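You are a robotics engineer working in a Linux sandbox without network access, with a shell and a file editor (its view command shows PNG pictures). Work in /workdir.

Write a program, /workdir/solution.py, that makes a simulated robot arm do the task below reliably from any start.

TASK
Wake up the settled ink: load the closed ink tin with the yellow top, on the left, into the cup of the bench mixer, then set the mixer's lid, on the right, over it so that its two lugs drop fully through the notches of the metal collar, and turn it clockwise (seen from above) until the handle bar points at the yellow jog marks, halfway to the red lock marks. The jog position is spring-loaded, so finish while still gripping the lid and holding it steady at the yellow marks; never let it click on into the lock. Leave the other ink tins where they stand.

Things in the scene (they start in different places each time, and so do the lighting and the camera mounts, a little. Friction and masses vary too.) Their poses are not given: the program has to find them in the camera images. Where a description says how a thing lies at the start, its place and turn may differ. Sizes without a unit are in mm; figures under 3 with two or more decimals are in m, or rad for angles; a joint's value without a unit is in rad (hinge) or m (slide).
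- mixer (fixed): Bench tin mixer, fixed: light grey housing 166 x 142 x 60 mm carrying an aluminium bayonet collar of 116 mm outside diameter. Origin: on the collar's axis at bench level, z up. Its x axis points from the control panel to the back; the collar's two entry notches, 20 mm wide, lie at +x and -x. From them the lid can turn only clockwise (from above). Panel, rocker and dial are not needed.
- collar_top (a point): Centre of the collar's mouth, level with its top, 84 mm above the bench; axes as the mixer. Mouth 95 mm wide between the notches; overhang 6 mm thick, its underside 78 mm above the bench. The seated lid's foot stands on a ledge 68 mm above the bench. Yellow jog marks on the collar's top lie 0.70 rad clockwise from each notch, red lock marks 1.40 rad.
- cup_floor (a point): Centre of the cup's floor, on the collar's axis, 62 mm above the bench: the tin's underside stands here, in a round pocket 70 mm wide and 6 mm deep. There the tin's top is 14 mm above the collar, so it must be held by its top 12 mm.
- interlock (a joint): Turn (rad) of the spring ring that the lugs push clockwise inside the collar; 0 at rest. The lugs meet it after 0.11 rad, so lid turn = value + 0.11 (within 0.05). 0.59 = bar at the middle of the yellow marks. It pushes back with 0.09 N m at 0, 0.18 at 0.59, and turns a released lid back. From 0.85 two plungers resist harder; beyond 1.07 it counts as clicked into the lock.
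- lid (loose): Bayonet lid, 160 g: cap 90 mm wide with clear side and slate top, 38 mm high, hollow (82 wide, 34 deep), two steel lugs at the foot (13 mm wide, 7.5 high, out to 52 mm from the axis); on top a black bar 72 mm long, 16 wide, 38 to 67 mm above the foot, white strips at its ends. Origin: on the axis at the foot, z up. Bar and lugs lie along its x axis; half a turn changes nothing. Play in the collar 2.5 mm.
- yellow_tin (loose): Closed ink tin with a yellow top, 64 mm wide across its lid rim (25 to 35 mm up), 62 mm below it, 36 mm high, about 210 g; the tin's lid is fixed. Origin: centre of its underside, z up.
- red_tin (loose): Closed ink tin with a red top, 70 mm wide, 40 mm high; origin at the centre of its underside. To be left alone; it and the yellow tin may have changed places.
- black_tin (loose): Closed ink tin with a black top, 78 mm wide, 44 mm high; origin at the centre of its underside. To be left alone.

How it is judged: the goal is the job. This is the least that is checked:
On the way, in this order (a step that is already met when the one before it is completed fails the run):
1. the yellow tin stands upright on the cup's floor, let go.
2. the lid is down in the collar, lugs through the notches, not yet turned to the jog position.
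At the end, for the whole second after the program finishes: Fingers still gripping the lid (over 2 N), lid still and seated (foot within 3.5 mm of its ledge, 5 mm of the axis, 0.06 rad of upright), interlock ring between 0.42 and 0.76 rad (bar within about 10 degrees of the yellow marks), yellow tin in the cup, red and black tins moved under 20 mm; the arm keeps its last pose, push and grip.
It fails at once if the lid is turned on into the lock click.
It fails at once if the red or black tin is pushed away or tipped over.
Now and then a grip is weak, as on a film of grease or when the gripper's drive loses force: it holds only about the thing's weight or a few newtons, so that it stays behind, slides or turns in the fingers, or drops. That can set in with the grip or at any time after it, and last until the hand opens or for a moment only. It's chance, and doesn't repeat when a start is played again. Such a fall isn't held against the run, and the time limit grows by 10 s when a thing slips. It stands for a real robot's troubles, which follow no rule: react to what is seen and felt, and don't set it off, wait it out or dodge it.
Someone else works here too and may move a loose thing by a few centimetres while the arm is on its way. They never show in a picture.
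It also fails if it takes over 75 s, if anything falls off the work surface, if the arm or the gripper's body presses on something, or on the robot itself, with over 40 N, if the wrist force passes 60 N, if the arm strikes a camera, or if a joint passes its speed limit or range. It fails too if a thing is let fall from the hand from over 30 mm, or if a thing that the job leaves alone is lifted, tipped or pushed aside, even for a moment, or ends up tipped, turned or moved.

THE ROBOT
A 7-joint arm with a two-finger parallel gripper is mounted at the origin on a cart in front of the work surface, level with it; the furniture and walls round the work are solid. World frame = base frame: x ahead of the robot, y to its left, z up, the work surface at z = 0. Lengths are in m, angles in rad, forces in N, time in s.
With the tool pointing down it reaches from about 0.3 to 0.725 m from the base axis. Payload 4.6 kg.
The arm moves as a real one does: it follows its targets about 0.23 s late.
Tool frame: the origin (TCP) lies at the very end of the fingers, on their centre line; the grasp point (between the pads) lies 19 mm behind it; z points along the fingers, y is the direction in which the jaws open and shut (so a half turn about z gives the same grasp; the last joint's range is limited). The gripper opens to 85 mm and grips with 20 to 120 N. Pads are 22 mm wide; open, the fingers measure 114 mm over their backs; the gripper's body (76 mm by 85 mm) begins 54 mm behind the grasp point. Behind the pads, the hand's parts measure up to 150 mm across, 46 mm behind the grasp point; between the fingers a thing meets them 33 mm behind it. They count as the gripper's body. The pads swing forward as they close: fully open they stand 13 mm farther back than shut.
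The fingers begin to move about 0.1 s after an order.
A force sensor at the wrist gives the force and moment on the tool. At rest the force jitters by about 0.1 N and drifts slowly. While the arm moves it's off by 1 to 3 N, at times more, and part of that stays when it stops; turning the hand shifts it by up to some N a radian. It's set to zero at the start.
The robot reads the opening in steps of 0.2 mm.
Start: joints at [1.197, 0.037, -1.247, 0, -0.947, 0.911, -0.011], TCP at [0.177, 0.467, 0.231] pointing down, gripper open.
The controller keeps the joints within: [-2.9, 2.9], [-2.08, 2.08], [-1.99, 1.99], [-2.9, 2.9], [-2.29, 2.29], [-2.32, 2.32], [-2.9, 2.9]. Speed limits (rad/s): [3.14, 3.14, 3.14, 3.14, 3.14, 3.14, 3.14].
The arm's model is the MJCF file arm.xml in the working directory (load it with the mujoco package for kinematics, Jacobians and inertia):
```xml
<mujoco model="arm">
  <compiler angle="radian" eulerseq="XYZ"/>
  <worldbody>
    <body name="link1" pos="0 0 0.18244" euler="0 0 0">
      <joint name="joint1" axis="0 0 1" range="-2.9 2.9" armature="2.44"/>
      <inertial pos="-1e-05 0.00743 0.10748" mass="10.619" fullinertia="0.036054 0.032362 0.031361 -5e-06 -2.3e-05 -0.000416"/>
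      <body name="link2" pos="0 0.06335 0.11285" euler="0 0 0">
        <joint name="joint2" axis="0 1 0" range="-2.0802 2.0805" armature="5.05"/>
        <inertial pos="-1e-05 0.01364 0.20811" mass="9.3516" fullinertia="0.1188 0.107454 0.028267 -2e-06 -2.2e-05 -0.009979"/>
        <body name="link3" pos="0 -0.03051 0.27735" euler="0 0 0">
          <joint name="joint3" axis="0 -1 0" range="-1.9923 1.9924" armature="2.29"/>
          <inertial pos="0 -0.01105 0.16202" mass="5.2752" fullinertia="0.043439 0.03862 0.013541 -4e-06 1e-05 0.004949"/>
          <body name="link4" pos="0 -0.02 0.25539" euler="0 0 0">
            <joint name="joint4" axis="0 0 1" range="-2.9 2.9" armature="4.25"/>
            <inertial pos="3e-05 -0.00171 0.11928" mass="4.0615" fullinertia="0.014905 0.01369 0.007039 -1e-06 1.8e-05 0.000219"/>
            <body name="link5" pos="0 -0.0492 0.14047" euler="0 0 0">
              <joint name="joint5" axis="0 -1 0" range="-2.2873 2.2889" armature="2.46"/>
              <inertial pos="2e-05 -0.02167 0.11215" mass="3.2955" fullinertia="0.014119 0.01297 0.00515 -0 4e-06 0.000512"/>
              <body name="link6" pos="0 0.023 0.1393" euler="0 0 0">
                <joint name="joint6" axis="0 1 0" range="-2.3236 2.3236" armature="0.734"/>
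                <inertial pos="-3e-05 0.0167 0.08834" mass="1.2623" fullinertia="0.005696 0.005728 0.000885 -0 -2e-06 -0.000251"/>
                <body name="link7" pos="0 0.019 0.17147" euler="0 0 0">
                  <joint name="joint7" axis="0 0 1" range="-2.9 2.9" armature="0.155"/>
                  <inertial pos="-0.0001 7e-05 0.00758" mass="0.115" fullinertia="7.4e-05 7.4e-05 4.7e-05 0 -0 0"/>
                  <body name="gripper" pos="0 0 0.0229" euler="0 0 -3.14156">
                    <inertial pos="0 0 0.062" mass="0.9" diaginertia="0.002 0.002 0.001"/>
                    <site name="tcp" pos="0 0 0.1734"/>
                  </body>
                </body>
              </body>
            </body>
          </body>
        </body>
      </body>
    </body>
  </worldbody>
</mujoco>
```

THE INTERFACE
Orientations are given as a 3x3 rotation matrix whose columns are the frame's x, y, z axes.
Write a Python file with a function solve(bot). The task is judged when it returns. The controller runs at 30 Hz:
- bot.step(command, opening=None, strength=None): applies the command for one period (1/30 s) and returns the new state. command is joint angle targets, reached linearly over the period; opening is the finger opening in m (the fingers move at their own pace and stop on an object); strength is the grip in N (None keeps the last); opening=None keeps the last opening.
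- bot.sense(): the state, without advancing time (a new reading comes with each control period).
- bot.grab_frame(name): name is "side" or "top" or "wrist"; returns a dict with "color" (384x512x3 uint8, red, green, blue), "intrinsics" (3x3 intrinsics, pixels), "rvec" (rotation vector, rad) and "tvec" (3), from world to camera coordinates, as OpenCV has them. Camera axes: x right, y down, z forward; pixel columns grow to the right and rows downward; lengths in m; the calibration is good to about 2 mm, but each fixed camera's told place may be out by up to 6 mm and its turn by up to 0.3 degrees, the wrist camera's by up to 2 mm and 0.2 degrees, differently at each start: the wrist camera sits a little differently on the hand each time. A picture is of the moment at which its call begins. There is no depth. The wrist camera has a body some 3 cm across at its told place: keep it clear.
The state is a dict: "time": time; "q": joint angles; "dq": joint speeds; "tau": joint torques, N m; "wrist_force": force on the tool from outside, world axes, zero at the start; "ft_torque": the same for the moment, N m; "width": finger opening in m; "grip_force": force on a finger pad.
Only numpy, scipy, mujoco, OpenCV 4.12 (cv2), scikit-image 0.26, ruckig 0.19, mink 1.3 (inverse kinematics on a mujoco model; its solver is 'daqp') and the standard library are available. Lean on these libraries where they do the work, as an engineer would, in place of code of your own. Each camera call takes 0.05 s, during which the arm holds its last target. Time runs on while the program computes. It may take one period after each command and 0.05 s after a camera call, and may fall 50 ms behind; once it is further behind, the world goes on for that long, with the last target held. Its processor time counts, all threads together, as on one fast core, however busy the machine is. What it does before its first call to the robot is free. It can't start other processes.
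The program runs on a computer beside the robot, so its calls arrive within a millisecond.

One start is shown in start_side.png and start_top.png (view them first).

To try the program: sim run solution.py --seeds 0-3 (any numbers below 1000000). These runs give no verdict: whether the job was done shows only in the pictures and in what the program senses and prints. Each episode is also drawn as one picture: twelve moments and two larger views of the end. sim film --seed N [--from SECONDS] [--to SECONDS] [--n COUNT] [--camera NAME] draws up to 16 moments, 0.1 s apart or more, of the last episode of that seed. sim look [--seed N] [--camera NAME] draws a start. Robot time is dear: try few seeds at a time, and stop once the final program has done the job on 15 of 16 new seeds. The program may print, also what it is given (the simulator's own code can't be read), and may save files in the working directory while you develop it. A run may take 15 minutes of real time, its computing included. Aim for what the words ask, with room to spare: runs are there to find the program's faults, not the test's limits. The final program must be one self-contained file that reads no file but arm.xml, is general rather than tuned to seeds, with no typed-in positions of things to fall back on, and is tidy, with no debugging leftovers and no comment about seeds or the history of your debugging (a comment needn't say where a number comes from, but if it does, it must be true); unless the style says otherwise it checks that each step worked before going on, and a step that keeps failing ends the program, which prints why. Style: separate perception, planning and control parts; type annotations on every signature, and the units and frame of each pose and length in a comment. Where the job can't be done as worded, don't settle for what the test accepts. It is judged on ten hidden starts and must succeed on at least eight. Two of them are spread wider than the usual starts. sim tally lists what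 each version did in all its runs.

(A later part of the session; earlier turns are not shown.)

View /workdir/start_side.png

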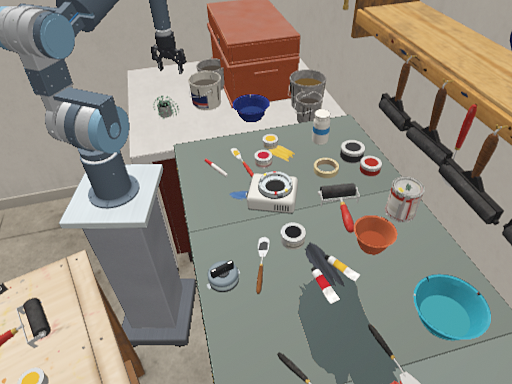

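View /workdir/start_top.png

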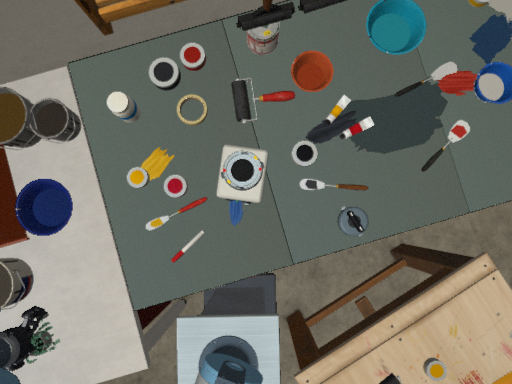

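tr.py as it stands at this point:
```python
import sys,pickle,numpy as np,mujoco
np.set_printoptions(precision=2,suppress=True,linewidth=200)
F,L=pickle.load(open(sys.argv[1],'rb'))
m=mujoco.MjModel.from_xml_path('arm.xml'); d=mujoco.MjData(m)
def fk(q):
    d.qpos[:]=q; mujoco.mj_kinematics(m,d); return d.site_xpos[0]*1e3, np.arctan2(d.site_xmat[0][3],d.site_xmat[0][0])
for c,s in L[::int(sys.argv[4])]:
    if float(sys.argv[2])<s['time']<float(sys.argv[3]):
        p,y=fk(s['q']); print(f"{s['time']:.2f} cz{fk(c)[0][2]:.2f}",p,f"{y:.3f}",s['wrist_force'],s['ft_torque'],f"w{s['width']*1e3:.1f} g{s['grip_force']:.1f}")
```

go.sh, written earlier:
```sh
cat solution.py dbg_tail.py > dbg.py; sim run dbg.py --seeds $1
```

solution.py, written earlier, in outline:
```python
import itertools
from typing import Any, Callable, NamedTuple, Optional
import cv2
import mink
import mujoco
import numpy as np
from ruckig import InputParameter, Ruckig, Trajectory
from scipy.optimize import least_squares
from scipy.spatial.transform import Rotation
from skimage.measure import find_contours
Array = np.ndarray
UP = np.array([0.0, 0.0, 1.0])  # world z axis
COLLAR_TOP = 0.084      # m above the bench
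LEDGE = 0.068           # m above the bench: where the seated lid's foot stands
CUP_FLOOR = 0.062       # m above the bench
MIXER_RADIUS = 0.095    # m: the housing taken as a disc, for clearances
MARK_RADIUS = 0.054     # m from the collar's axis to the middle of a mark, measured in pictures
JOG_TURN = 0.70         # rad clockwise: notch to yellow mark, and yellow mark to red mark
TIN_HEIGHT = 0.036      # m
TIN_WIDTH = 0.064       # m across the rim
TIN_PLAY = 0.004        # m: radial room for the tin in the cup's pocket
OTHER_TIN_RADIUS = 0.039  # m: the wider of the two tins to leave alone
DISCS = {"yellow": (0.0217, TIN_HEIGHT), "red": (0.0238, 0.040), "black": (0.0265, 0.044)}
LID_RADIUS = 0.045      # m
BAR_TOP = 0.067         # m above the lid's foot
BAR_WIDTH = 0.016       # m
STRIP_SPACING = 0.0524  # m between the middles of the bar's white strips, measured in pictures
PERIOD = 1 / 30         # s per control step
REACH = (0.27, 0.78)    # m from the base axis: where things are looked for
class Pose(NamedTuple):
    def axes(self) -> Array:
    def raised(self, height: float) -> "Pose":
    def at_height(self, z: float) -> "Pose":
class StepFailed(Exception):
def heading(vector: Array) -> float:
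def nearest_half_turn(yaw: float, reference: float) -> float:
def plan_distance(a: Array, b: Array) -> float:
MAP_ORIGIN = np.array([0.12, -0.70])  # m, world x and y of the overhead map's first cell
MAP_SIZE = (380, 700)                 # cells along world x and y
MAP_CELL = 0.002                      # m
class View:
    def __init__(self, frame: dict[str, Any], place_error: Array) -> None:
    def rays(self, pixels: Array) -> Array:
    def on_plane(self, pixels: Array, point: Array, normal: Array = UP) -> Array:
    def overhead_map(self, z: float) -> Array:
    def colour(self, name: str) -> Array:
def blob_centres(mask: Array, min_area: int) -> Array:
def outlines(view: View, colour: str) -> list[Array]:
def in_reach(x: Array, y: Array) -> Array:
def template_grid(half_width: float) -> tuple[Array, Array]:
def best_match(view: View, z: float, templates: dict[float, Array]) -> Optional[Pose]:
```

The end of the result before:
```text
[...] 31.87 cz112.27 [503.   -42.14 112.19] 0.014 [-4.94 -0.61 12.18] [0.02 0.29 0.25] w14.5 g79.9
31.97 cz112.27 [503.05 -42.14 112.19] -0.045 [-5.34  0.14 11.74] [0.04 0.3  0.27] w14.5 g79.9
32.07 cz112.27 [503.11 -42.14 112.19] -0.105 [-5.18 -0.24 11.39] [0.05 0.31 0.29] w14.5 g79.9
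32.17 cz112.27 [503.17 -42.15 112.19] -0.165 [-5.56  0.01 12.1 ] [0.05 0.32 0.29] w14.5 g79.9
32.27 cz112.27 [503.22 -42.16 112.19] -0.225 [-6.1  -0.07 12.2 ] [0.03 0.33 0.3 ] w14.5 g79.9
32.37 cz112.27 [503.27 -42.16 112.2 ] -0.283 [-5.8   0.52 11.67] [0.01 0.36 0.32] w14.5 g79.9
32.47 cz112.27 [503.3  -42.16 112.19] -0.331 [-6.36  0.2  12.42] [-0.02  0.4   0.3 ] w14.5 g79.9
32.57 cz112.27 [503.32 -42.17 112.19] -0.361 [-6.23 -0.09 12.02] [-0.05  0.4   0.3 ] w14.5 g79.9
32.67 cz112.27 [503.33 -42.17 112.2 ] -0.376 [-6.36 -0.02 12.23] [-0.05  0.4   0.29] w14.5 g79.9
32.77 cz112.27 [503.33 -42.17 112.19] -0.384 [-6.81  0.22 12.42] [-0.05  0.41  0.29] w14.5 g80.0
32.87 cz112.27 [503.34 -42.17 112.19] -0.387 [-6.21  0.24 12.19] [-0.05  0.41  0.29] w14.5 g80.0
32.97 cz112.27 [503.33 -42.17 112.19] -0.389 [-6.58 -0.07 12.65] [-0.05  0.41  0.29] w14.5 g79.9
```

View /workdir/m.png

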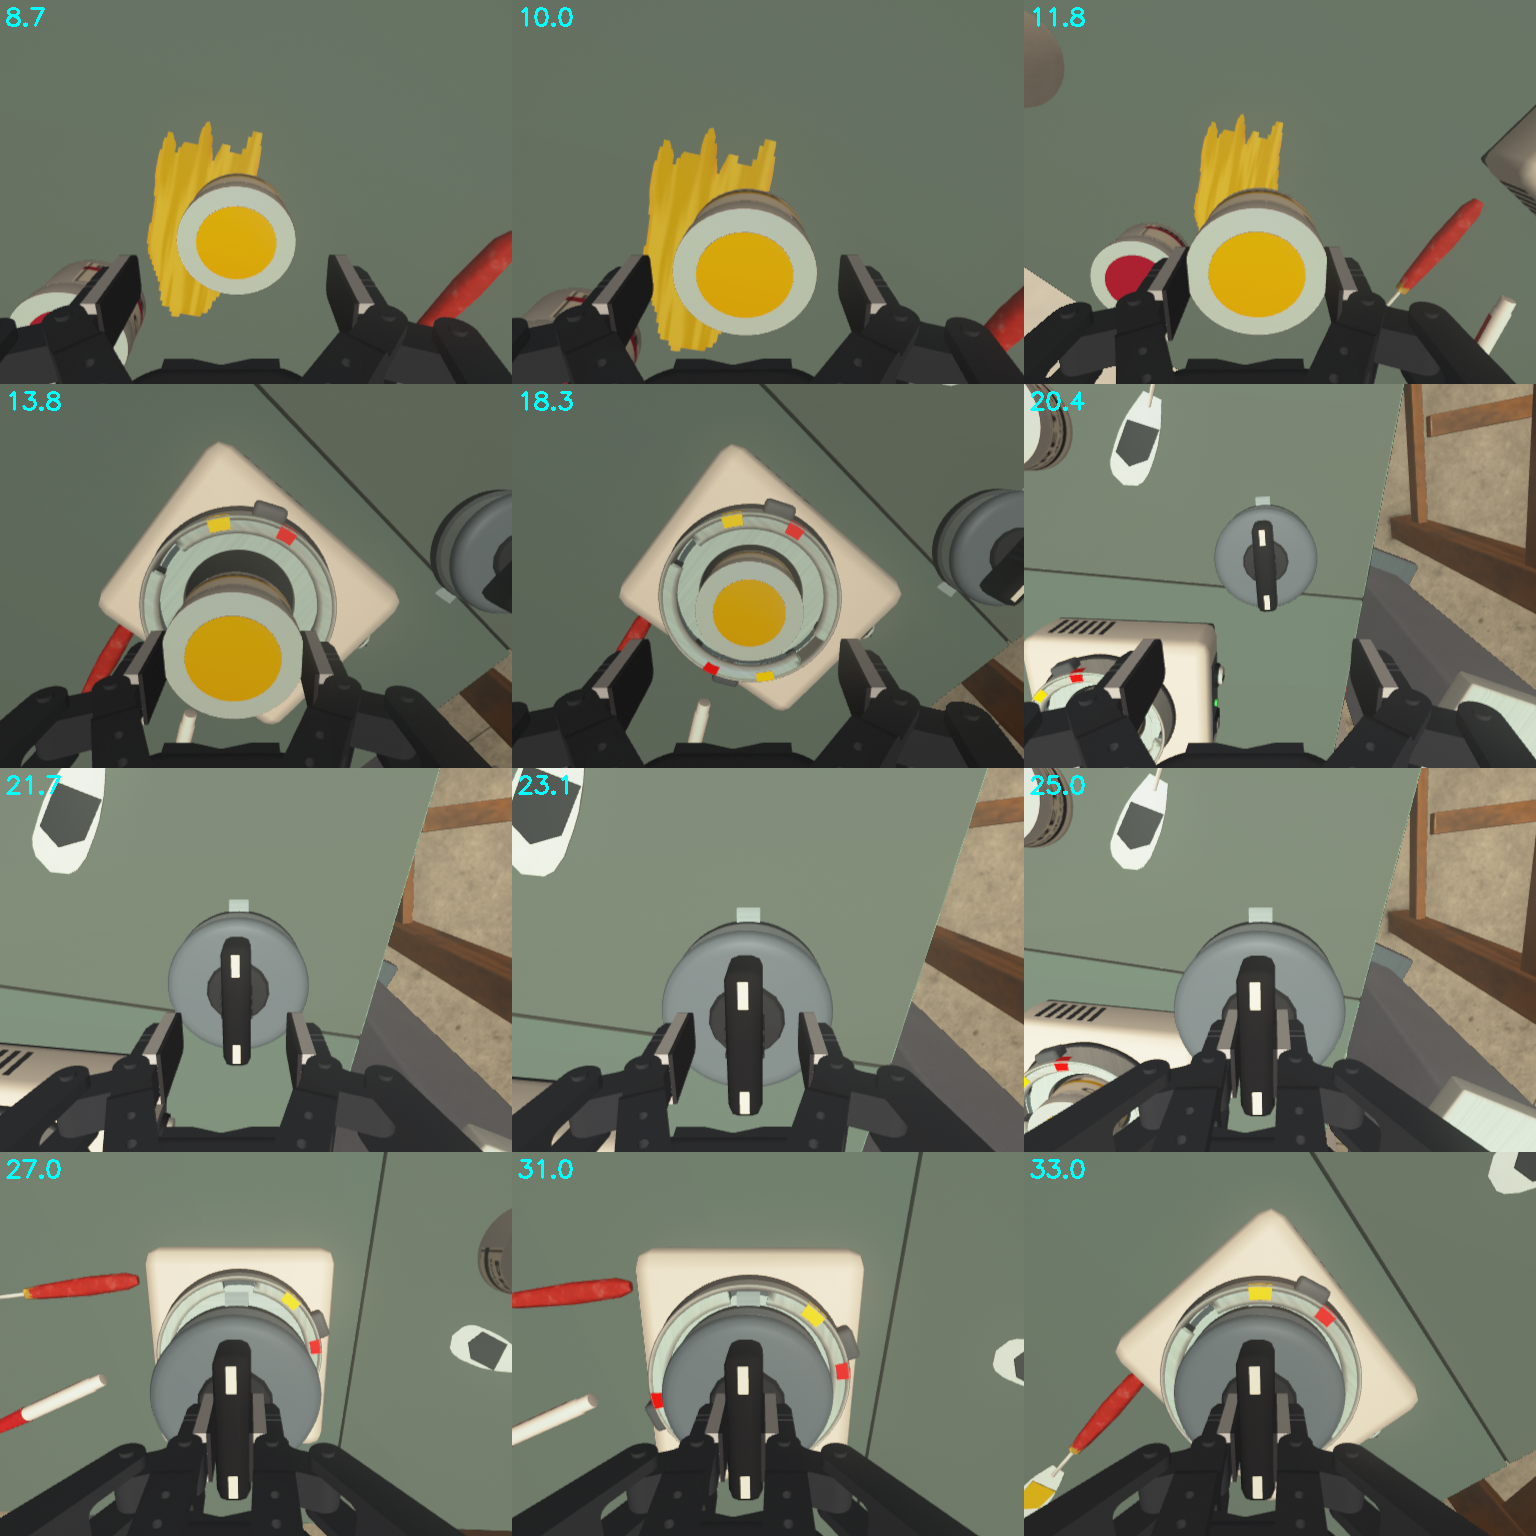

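```bash
cd /workdir; bash go.sh 3-10 > o.txt; grep -v "measure_.*\] y" o.txt
```

```text
seed 3: ran (36.35 s, 0.08 s of it while the program computed)
  peaks (forces smoothed over 0.04 s; joint_speed as a share of its limit): {'wrist_N': 20.59, 'joint_speed': 0.57}; upsets: ['yellow_tin was moved 25 mm at 6.3 s']
  printed:
    [35.0 s] the tin is loaded and the lid is held at the jog marks
    Pose(pos=array([ 0.4574, -0.0473,  0.084 ]), yaw=0.050975624261676566, pitch=0.0) [-0.0008 -0.0001  0.0011]
    d/r1885680_555.pkl
seed 4: ran (35.84 s, 0.07 s of it while the program computed)
  peaks (forces smoothed over 0.04 s; joint_speed as a share of its limit): {'wrist_N': 21.34, 'joint_speed': 0.57}
  printed:
    [34.5 s] the tin is loaded and the lid is held at the jog marks
    Pose(pos=array([ 0.6099, -0.1267,  0.084 ]), yaw=-0.297936285397282, pitch=0.0) [-0.0007 -0.0001 -0.0017]
    d/r1885657_697.pkl
seed 5: ran (33.57 s, 0.08 s of it while the program computed)
  peaks (forces smoothed over 0.04 s; joint_speed as a share of its limit): {'wrist_N': 20.56, 'joint_speed': 0.57}
  printed:
      22.5 measure_lid None | hand [ 425.9 -380.    82.7] 0.706 w50.0 g0 fz0.4 mz-0.01
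      22.5 measure_lid None | hand [ 425.9 -380.    82.7] 0.706 w50.0 g0 fz0.4 mz-0.01
    [22.5 s] fit and turn the lid: the lid is not in sight
      25.2 measure_lid None | hand [ 425.4 -380.2   82.8] 0.707 w50.0 g0 fz0.1 mz-0.01
      25.2 measure_lid None | hand [ 425.4 -380.2   82.8] 0.707 w50.0 g0 fz0.1 mz-0.01
    [25.2 s] fit and turn the lid: the lid is not in sight
      27.9 measure_lid None | hand [ 425.9 -380.    82.7] 0.705 w50.0 g0 fz-0.1 mz-0.01
      27.9 measure_lid None | hand [ 425.9 -380.    82.7] 0.705 w50.0 g0 fz-0.1 mz-0.01
    [27.9 s] fit and turn the lid: the lid is not in sight
      30.7 measure_lid None | hand [ 425.4 -380.2   82.7] 0.707 w50.0 g0 fz0.4 mz-0.01
      32.2 measure_lid None | hand [ 425.8 -380.3   44.7] 0.708 w50.0 g0 fz0.2 mz0.01
      32.2 measure_lid None | hand [ 425.8 -380.3   44.7] 0.708 w50.0 g0 fz0.2 mz0.01
    [32.2 s] fit and turn the lid: the lid is not in sight
    [32.2 s] stopping: could not fit and turn the lid in 4 attempts
    Pose(pos=array([0.633 , 0.0766, 0.084 ]), yaw=-0.1593060009195818, pitch=0.0) [ 0.0005 -0.0006 -0.001 ]
    d/r1885670_825.pkl
seed 6: ran (60.93 s, 0.08 s of it while the program computed)
  peaks (forces smoothed over 0.04 s; joint_speed as a share of its limit): {'wrist_N': 20.28, 'joint_speed': 0.57}
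  printed:
      27.6 measure_lid None | hand [ 434.6 -283.7  155.3] -2.189 w14.5 g78 fz-1.3 mz0.13
    [31.1 s] fit and turn the lid: the grip on the lid gave way as it was lifted
      37.1 measure_lid None | hand [ 434.7 -283.5  155.3] -2.186 w14.5 g78 fz-1.2 mz0.14
    [40.7 s] fit and turn the lid: the grip on the lid gave way as it was lifted
      46.5 measure_lid None | hand [ 434.7 -283.5  155.3] -2.186 w14.5 g78 fz-1.5 mz0.13
    [50.1 s] fit and turn the lid: the grip on the lid gave way as it was lifted
      56.0 measure_lid None | hand [ 434.9 -283.2  155.3] -2.185 w14.5 g78 fz-1.0 mz0.15
    [59.6 s] fit and turn the lid: the grip on the lid gave way as it was lifted
    [59.6 s] stopping: could not fit and turn the lid in 4 attempts
    Pose(pos=array([ 0.6094, -0.1449,  0.084 ]), yaw=-0.0934257222308541, pitch=0.0) [-0.001  -0.0007  0.0015]
    d/r1885860_694.pkl
seed 7: ran (41.33 s, 0.07 s of it while the program computed)
  peaks (forces smoothed over 0.04 s; joint_speed as a share of its limit): {'wrist_N': 21.35, 'joint_speed': 0.57}
  printed:
    [12.3 s] load the tin: the yellow tin slipped out of the fingers
    [40.0 s] the tin is loaded and the lid is held at the jog marks
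    Pose(pos=array([ 0.5935, -0.0202,  0.084 ]), yaw=-0.19739278306201313, pitch=0.0) [-0.0012  0.0005  0.0004]
    d/r1886127_514.pkl
seed 8: ran (45.49 s, 0.09 s of it while the program computed)
  peaks (forces smoothed over 0.04 s; joint_speed as a share of its limit): {'wrist_N': 19.3, 'joint_speed': 0.75}; upsets: ['yellow_tin was moved 16 mm at 6.7 s']
  printed:
    [30.1 s] fit and turn the lid: the grip on the lid gave way as it was lifted
    [44.1 s] the tin is loaded and the lid is held at the jog marks
    Pose(pos=array([ 0.4848, -0.0518,  0.084 ]), yaw=0.19322086557042184, pitch=0.0) [-0.0013  0.0005  0.0008]
    d/r1886092_782.pkl
seed 9: ran (35.05 s, 0.08 s of it while the program computed)
  peaks (forces smoothed over 0.04 s; joint_speed as a share of its limit): {'wrist_N': 23.6, 'joint_speed': 0.57}; upsets: ['yellow_tin was moved 22 mm at 6.9 s']
  printed:
    [33.7 s] the tin is loaded and the lid is held at the jog marks
    Pose(pos=array([ 0.6384, -0.059 ,  0.084 ]), yaw=0.18695673403700552, pitch=0.0) [-0.0008 -0.001   0.0002]
    d/r1886033_819.pkl
seed 10: ran (40.53 s, 0.08 s of it while the program computed)
  peaks (forces smoothed over 0.04 s; joint_speed as a share of its limit): {'wrist_N': 23.28, 'joint_speed': 0.74}
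  printed:
    [11.8 s] load the tin: no firm grip on the yellow tin
    [39.2 s] the tin is loaded and the lid is held at the jog marks
    Pose(pos=array([ 0.5858, -0.1809,  0.084 ]), yaw=-0.2514136290117426, pitch=0.0) [-0.0021  0.0013 -0.001 ]
    d/r1886243_230.pkl
seed 3 drawn, picture: /workdir/pics/film_12_3.png
seed 4 drawn, picture: /workdir/pics/film_12_4.png
seed 5 drawn, picture: /workdir/pics/film_12_5.png
seed 6 drawn, picture: /workdir/pics/film_12_6.png
seed 7 drawn, picture: /workdir/pics/film_12_7.png
seed 8 drawn, picture: /workdir/pics/film_12_8.png
seed 9 drawn, picture: /workdir/pics/film_12_9.png
seed 10 drawn, picture: /workdir/pics/film_12_10.png
8 run
```

```bash
cd /workdir; cat > t2.py <<'E'
from solution import *
import pickle,glob
I=[]
for n in sorted(glob.glob('d/r*.pkl')):
    F,L=pickle.load(open(n,'rb'))
    sel=[F[-1]]+([F[-4]] if '825' in n or '694' in n else [])
    for t,c,f in sel:
        I.append(cv2.resize(f['color'][160:384,170:320,::-1],None,fx=2.2,fy=2.2,interpolation=cv2.INTER_NEAREST))
cv2.imwrite('m.png',np.vstack([np.hstack(I[k:k+4]) for k in (0,4,8)]))
E
python t2.py; sed -n '/^seed 8: /,/pkl/p' o.txt;python tr.py d/r1886092_782.pkl 25 31 5; python tr.py d/r1886127_514.pkl 10.5 12.3 2;  python tr.py d/r1886243_230.pkl 10.7 11.8 2
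```

View /workdir/m.png

```text
seed 8: ran (45.49 s, 0.09 s of it while the program computed)
  peaks (forces smoothed over 0.04 s; joint_speed as a share of its limit): {'wrist_N': 19.3, 'joint_speed': 0.75}; upsets: ['yellow_tin was moved 16 mm at 6.7 s']
  printed:
      7.4 measure_tin [631.9 249.9  33.6] y2.914 p0.016 | hand [622.8 232.6 165.1] -0.093 w85.0 g0 fz-0.2 mz-0.04
      8.8 measure_tin [632.1 249.8  35.3] y2.700 p0.003 | hand [632.  249.8  51.7] -0.092 w85.0 g0 fz0.3 mz-0.04
      10.1 measure_tin [632.3 249.8  35.7] y-2.960 p0.003 | hand [632.1 249.9  19.6] -0.092 w85.0 g0 fz0.4 mz-0.04
      12.0 measure_tin [632.  250.1 132.1] y1.979 p0.001 | hand [631.7 249.8 116.3] -0.092 w61.4 g65 fz-2.1 mz-0.04
      14.7 measure_tin [485.3 -51.3 132.8] y-2.887 p0.001 | hand [485.1 -51.5 117. ] -0.092 w61.4 g65 fz-2.1 mz-0.05
      19.4 measure_tin [484.6 -51.7  97.3] y2.907 p0.007 | hand [484.7 -52.  132.4] -0.092 w85.0 g0 fz0.1 mz-0.04
      21.9 measure_lid [ 442.  -290.7   66.4] y1.219 p0.000 | hand [ 442.  -293.8  165. ] 1.221 w85.0 g0 fz0.3 mz-0.00
      23.2 measure_lid [ 441.9 -291.    67. ] y1.220 p0.000 | hand [ 442.  -290.8   82.6] 1.219 w50.0 g0 fz0.3 mz-0.00
      24.6 measure_lid [ 441.8 -291.1   67.1] y1.213 p0.000 | hand [ 441.9 -291.    44.7] 1.220 w50.0 g0 fz0.4 mz-0.00
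      26.5 measure_lid [ 441.4 -291.3  177.7] y1.218 p0.000 | hand [ 441.8 -291.   155.3] 1.220 w15.5 g21 fz-1.5 mz-0.01
    [30.1 s] fit and turn the lid: the grip on the lid gave way as it was lifted
      31.4 measure_lid [ 441.7 -290.9   65.4] y1.226 p0.000 | hand [ 441.8 -291.   164.4] 1.220 w85.0 g0 fz-0.1 mz-0.01
      32.7 measure_lid [ 441.7 -291.2   66.3] y1.223 p0.000 | hand [ 441.8 -291.    82.7] 1.226 w50.0 g0 fz0.0 mz-0.01
      34.1 measure_lid [ 441.9 -291.    67.4] y1.219 p0.000 | hand [ 441.7 -291.2   44.7] 1.223 w50.0 g0 fz-0.1 mz-0.00
      36.0 measure_lid [ 441.3 -291.3  177.6] y1.221 p0.000 | hand [ 441.6 -291.2  155.3] 1.223 w14.5 g78 fz-1.3 mz0.00
      38.0 measure_lid [484.6 -51.9 178.9] y0.192 p0.000 | hand [484.5 -52.  156.1] 0.194 w14.5 g78 fz-1.2 mz-0.04
      42.1 measure_lid [485.  -51.9 135.2] y0.194 p0.000 | hand [484.9 -52.  112.3] 0.195 w14.5 g79 fz6.6 mz-0.03
      44.1 measure_lid [485.  -52.  135.3] y-0.501 p0.000 | hand [484.9 -52.  112.3] -0.503 w14.5 g79 fz6.6 mz0.22
    [44.1 s] the tin is loaded and the lid is held at the jog marks
    Pose(pos=array([ 0.4848, -0.0518,  0.084 ]), yaw=0.19322086557042184, pitch=0.0) [-0.0013  0.0005  0.0008]
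    d/r1886092_782.pkl
25.06 cz44.00 [ 442.03 -291.15   44.26] 1.220 [-1.4   1.45 14.59] [ 0.29  0.52 -0.  ] w14.5 g78.5
25.23 cz44.05 [ 442.02 -291.15   44.26] 1.220 [-2.32  1.5  16.26] [ 0.29  0.52 -0.01] w14.5 g78.6
25.39 cz54.11 [ 441.99 -291.12   44.17] 1.220 [ 0.46 -0.09 -1.25] [-0.   -0.01  0.  ] w15.5 g21.6
25.56 cz88.79 [ 441.52 -290.81   53.28] 1.220 [ 0.13 -0.14 -2.49] [ 0.    0.01 -0.  ] w15.5 g21.0
25.73 cz129.63 [ 442.23 -291.28   81.54] 1.220 [-0.23 -0.03 -1.81] [-0.   -0.01  0.  ] w15.5 g21.0
25.89 cz153.52 [ 442.84 -291.69  117.23] 1.220 [ 0.02  0.77 -0.99] [-0.   -0.   -0.01] w15.5 g21.0
26.06 cz156.00 [ 442.7  -291.6   142.63] 1.220 [ 0.53  0.28 -0.12] [ 0. -0.  0.] w15.5 g21.0
26.23 cz156.00 [ 442.09 -291.18  151.97] 1.220 [-0.06  0.4  -1.28] [ 0.01 -0.01 -0.  ] w15.5 g21.0
26.39 cz156.00 [ 441.83 -291.01  154.69] 1.220 [ 0.75  0.23 -1.27] [ 0. -0.  0.] w15.5 g21.0
26.61 cz155.61 [ 441.81 -291.    155.66] 1.220 [ 0.33  0.32 -1.55] [-0.   -0.   -0.01] w15.5 g21.0
26.77 cz140.76 [ 441.73 -290.95  155.24] 1.220 [ 0.05  0.4  -0.54] [ 0.01 -0.   -0.  ] w15.5 g21.0
26.94 cz103.63 [ 442.11 -291.19  142.33] 1.220 [ 0.02 -0.01 -0.17] [-0.01 -0.    0.  ] w15.5 g21.0
27.11 cz73.21 [ 442.18 -291.25  112.54] 1.220 [ 1.25 -0.35 -0.49] [ 0.01  0.   -0.01] w15.5 g21.0
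27.27 cz67.00 [ 441.88 -291.05   84.71] 1.220 [ 0.26  0.78 -2.11] [-0. -0. -0.] w15.5 g21.0
27.44 cz67.00 [ 441.86 -291.03   72.31] 1.220 [-0.01  0.55 -1.87] [ 0.   -0.01  0.  ] w15.5 g21.0
27.61 cz67.00 [ 441.98 -291.12   68.68] 1.220 [ 0.23  0.35 -1.5 ] [ 0.   -0.01 -0.01] w15.5 g21.0
27.77 cz66.95 [ 441.97 -291.1    67.57] 1.220 [ 0.02  0.45 -1.07] [ 0.01 -0.    0.  ] w15.5 g21.0
27.94 cz64.65 [ 441.94 -291.09   66.89] 1.220 [ 0.12  0.17 -1.03] [ 0.  0. -0.] w15.5 g21.0
28.11 cz62.15 [ 441.9  -291.06   65.13] 1.220 [ 0.01  0.26 -1.3 ] [ 0.01 -0.   -0.01] w15.5 g21.0
28.27 cz59.65 [ 441.87 -291.04   62.83] 1.220 [ 0.22  0.42 -1.42] [ 0.   -0.01 -0.  ] w15.5 g21.0
28.44 cz57.15 [ 441.87 -291.04   60.39] 1.220 [ 0.02  0.19 -1.24] [-0.  0. -0.] w15.5 g21.0
28.61 cz54.65 [ 441.87 -291.04   57.92] 1.220 [ 0.02  0.19 -1.36] [-0.  0. -0.] w15.5 g21.0
28.77 cz52.15 [ 441.86 -291.04   55.42] 1.220 [-0.35  0.15 -1.33] [ 0.    0.01 -0.  ] w15.5 g21.0
28.94 cz49.65 [ 441.87 -291.04   52.92] 1.220 [ 0.46  0.23 -1.22] [ 0.   -0.01  0.01] w15.5 g21.0
29.11 cz47.15 [ 441.87 -291.04   50.42] 1.220 [ 0.22  0.12 -1.5 ] [0. 0. 0.] w15.5 g21.0
29.27 cz44.65 [ 441.87 -291.05   47.93] 1.220 [ 0.17  0.21 -1.44] [-0.01 -0.   -0.01] w15.5 g21.0
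29.44 cz44.00 [ 441.85 -291.03   45.57] 1.220 [ 0.06  0.1  -1.61] [ 0.01 -0.01 -0.01] w15.5 g21.0
29.61 cz44.00 [ 441.86 -291.03   44.46] 1.220 [ 0.11 -0.13 -1.41] [ 0.  0. -0.] w15.5 g21.0
29.77 cz44.00 [ 441.97 -291.1    44.24] 1.220 [-0.05  0.18 -0.01] [0.   0.01 0.  ] w28.9 g0.0
29.94 cz44.00 [ 441.92 -291.08   44.11] 1.220 [-0.14  0.04  0.11] [-0.   -0.01  0.01] w49.8 g0.0
30.11 cz44.00 [ 441.89 -291.05   44.04] 1.220 [ 0.16 -0.21  0.14] [0.   0.01 0.  ] w50.0 g0.0
30.27 cz50.08 [ 441.88 -291.05   44.03] 1.220 [-0.   -0.3   0.06] [-0.  0. -0.] w63.0 g0.0
30.44 cz81.23 [ 441.68 -290.91   49.97] 1.220 [ 0.14  0.59 -0.4 ] [ 0.   -0.    0.01] w84.5 g0.0
30.61 cz128.17 [ 442.09 -291.19   75.96] 1.220 [ 0.19 -0.26 -0.75] [-0. -0. -0.] w85.0 g0.0
30.77 cz159.08 [ 442.93 -291.75  114.96] 1.220 [ 0.9  -0.16 -1.1 ] [ 0.   -0.   -0.01] w85.0 g0.0
30.94 cz165.00 [ 442.95 -291.78  146.27] 1.220 [0.35 0.49 1.25] [-0.01 -0.    0.01] w85.0 g0.0
10.54 cz19.00 [560.9  282.11  19.77] -0.537 [-4.51 -3.42 18.21] [-0.56  0.73 -0.04] w61.5 g62.1
10.61 cz19.00 [560.9  282.11  19.57] -0.537 [-0.82 -1.75  5.38] [ 0.02 -0.01 -0.05] w61.4 g65.4
10.68 cz19.40 [560.9  282.1   19.55] -0.537 [-0.84 -1.98  4.81] [ 0.01 -0.02 -0.06] w61.4 g65.3
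10.74 cz22.16 [560.84 282.06  19.46] -0.537 [-0.15 -1.88  2.57] [ 0.04 -0.14 -0.05] w61.9 g49.3
10.81 cz29.10 [560.82 282.05  19.44] -0.537 [-0.94 -1.97 -0.84] [ 0.01 -0.02 -0.04] w62.0 g45.4
10.88 cz40.49 [560.37 281.82  20.27] -0.537 [-0.77 -2.27 -2.7 ] [-0.02 -0.05 -0.04] w62.0 g42.7
10.94 cz55.56 [559.83 281.54  24.4 ] -0.537 [-0.51 -2.35 -2.29] [-0.   -0.05 -0.04] w62.0 g31.7
11.01 cz72.12 [559.87 281.55  32.27] -0.537 [ 0.76 -1.55 -0.96] [-0.03 -0.03 -0.02] w59.1 g0.0
11.07 cz80.36 [560.25 281.74  43.27] -0.537 [-0.41 -1.9  -0.8 ] [-0.05  0.02 -0.02] w49.2 g0.0
11.14 cz80.36 [560.91 282.07  55.55] -0.537 [-1.05 -1.79 -0.73] [-0.06  0.02 -0.02] w38.8 g0.0
11.21 cz80.36 [561.39 282.3   65.21] -0.537 [-1.56 -2.    0.89] [-0.05  0.02 -0.03] w28.4 g0.0
11.28 cz80.36 [561.31 282.27  71.28] -0.537 [-0.85 -2.31  1.05] [-0.05  0.02 -0.03] w17.7 g0.0
11.34 cz80.36 [560.98 282.1   74.81] -0.537 [-0.4  -2.5   0.62] [-0.05  0.01 -0.03] w6.9 g0.0
11.41 cz80.36 [560.69 281.95  76.88] -0.537 [-0.8  -2.74 -0.24] [-0.06  0.02 -0.03] w0.2 g0.0
11.47 cz80.36 [560.51 281.87  78.13] -0.537 [-0.65 -2.56  0.12] [-0.06  0.02 -0.03] w0.0 g0.0
11.54 cz80.36 [560.41 281.83  78.91] -0.537 [-0.71 -2.52 -0.2 ] [-0.06  0.01 -0.03] w0.0 g0.0
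11.61 cz80.36 [560.38 281.81  79.41] -0.537 [-0.64 -2.82  0.15] [-0.07  0.02 -0.03] w8.4 g0.0
11.68 cz80.36 [560.37 281.8   79.73] -0.537 [-0.52 -2.74  0.11] [-0.06  0.01 -0.04] w18.3 g0.0
11.74 cz80.36 [560.38 281.81  79.95] -0.537 [-0.9  -2.73 -0.16] [-0.06  0.01 -0.03] w28.2 g0.0
11.81 cz80.36 [560.39 281.81  80.08] -0.537 [-0.65 -2.61  0.09] [-0.06  0.01 -0.02] w38.3 g0.0
11.88 cz80.36 [560.4  281.81  80.18] -0.537 [-0.68 -2.38  0.06] [-0.06  0.02 -0.04] w48.2 g0.0
11.94 cz80.36 [560.4  281.82  80.23] -0.537 [-0.63 -2.65 -0.08] [-0.05  0.02 -0.03] w58.1 g0.0
12.01 cz80.36 [560.42 281.83  80.28] -0.537 [-0.53 -2.55 -0.15] [-0.06  0.01 -0.04] w67.7 g0.0
12.07 cz80.36 [560.42 281.82  80.31] -0.537 [-0.56 -2.39 -0.12] [-0.07  0.02 -0.03] w76.7 g0.0
12.14 cz80.36 [560.43 281.83  80.33] -0.537 [-0.76 -2.43 -0.13] [-0.06  0.02 -0.03] w84.5 g0.0
12.21 cz80.36 [560.43 281.84  80.34] -0.537 [-0.62 -2.6   0.12] [-0.06  0.01 -0.03] w85.0 g0.0
12.28 cz80.36 [560.43 281.83  80.35] -0.537 [-0.36 -2.75 -0.24] [-0.06  0.02 -0.03] w85.0 g0.0
10.75 cz19.00 [564.58 144.1   19.1 ] -0.795 [1.81 0.77 0.24] [-0.01  0.03 -0.03] w68.1 g0.0
10.82 cz19.00 [564.99 144.21  19.73] -0.795 [-3.07  0.13 21.23] [-0.09  1.05 -0.02] w61.5 g60.5
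10.88 cz19.00 [565.   144.21  19.75] -0.795 [-2.82 -0.17 22.56] [-0.16  0.91 -0.02] w61.5 g60.7
10.95 cz19.00 [565.   144.21  19.75] -0.795 [-2.72  0.17 22.51] [-0.17  0.9  -0.02] w61.5 g60.7
11.02 cz19.00 [565.01 144.21  19.55] -0.795 [0.94 0.37 7.19] [-0.1   0.2   0.01] w61.2 g67.3
11.08 cz19.00 [564.83 144.16  19.3 ] -0.795 [1.92 0.84 0.56] [ 0.03 -0.01 -0.02] w62.9 g18.7
11.15 cz19.00 [564.71 144.14  19.08] -0.795 [2.46 1.07 0.38] [ 0.02 -0.04 -0.02] w63.2 g11.1
11.22 cz19.00 [564.69 144.13  19.04] -0.795 [2.13 1.41 0.55] [ 0.03 -0.04 -0.02] w63.2 g10.9
11.28 cz19.00 [564.69 144.13  19.04] -0.795 [2.51 1.21 0.45] [ 0.03 -0.04 -0.03] w63.2 g10.8
11.35 cz19.00 [564.68 144.13  19.04] -0.795 [2.41 1.21 0.61] [ 0.03 -0.05 -0.03] w63.2 g10.8
11.42 cz19.00 [564.65 144.12  19.01] -0.795 [1.86 0.75 0.39] [-0.02  0.04 -0.03] w66.7 g0.0
11.48 cz19.00 [564.61 144.1   18.96] -0.795 [1.81 0.78 0.09] [-0.02  0.04 -0.03] w75.7 g0.0
11.55 cz19.00 [564.6  144.11  18.95] -0.795 [2.06 1.05 0.29] [-0.02  0.04 -0.03] w84.2 g0.0
11.62 cz19.00 [564.59 144.11  18.94] -0.795 [1.95 0.56 0.03] [-0.01  0.04 -0.03] w85.0 g0.0
11.68 cz19.00 [564.6  144.1   18.94] -0.795 [1.9  0.68 0.34] [-0.02  0.05 -0.03] w85.0 g0.0
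11.75 cz19.00 [564.6  144.11  18.94] -0.795 [1.72 0.74 0.34] [-0.02  0.05 -0.03] w85.0 g0.0
```

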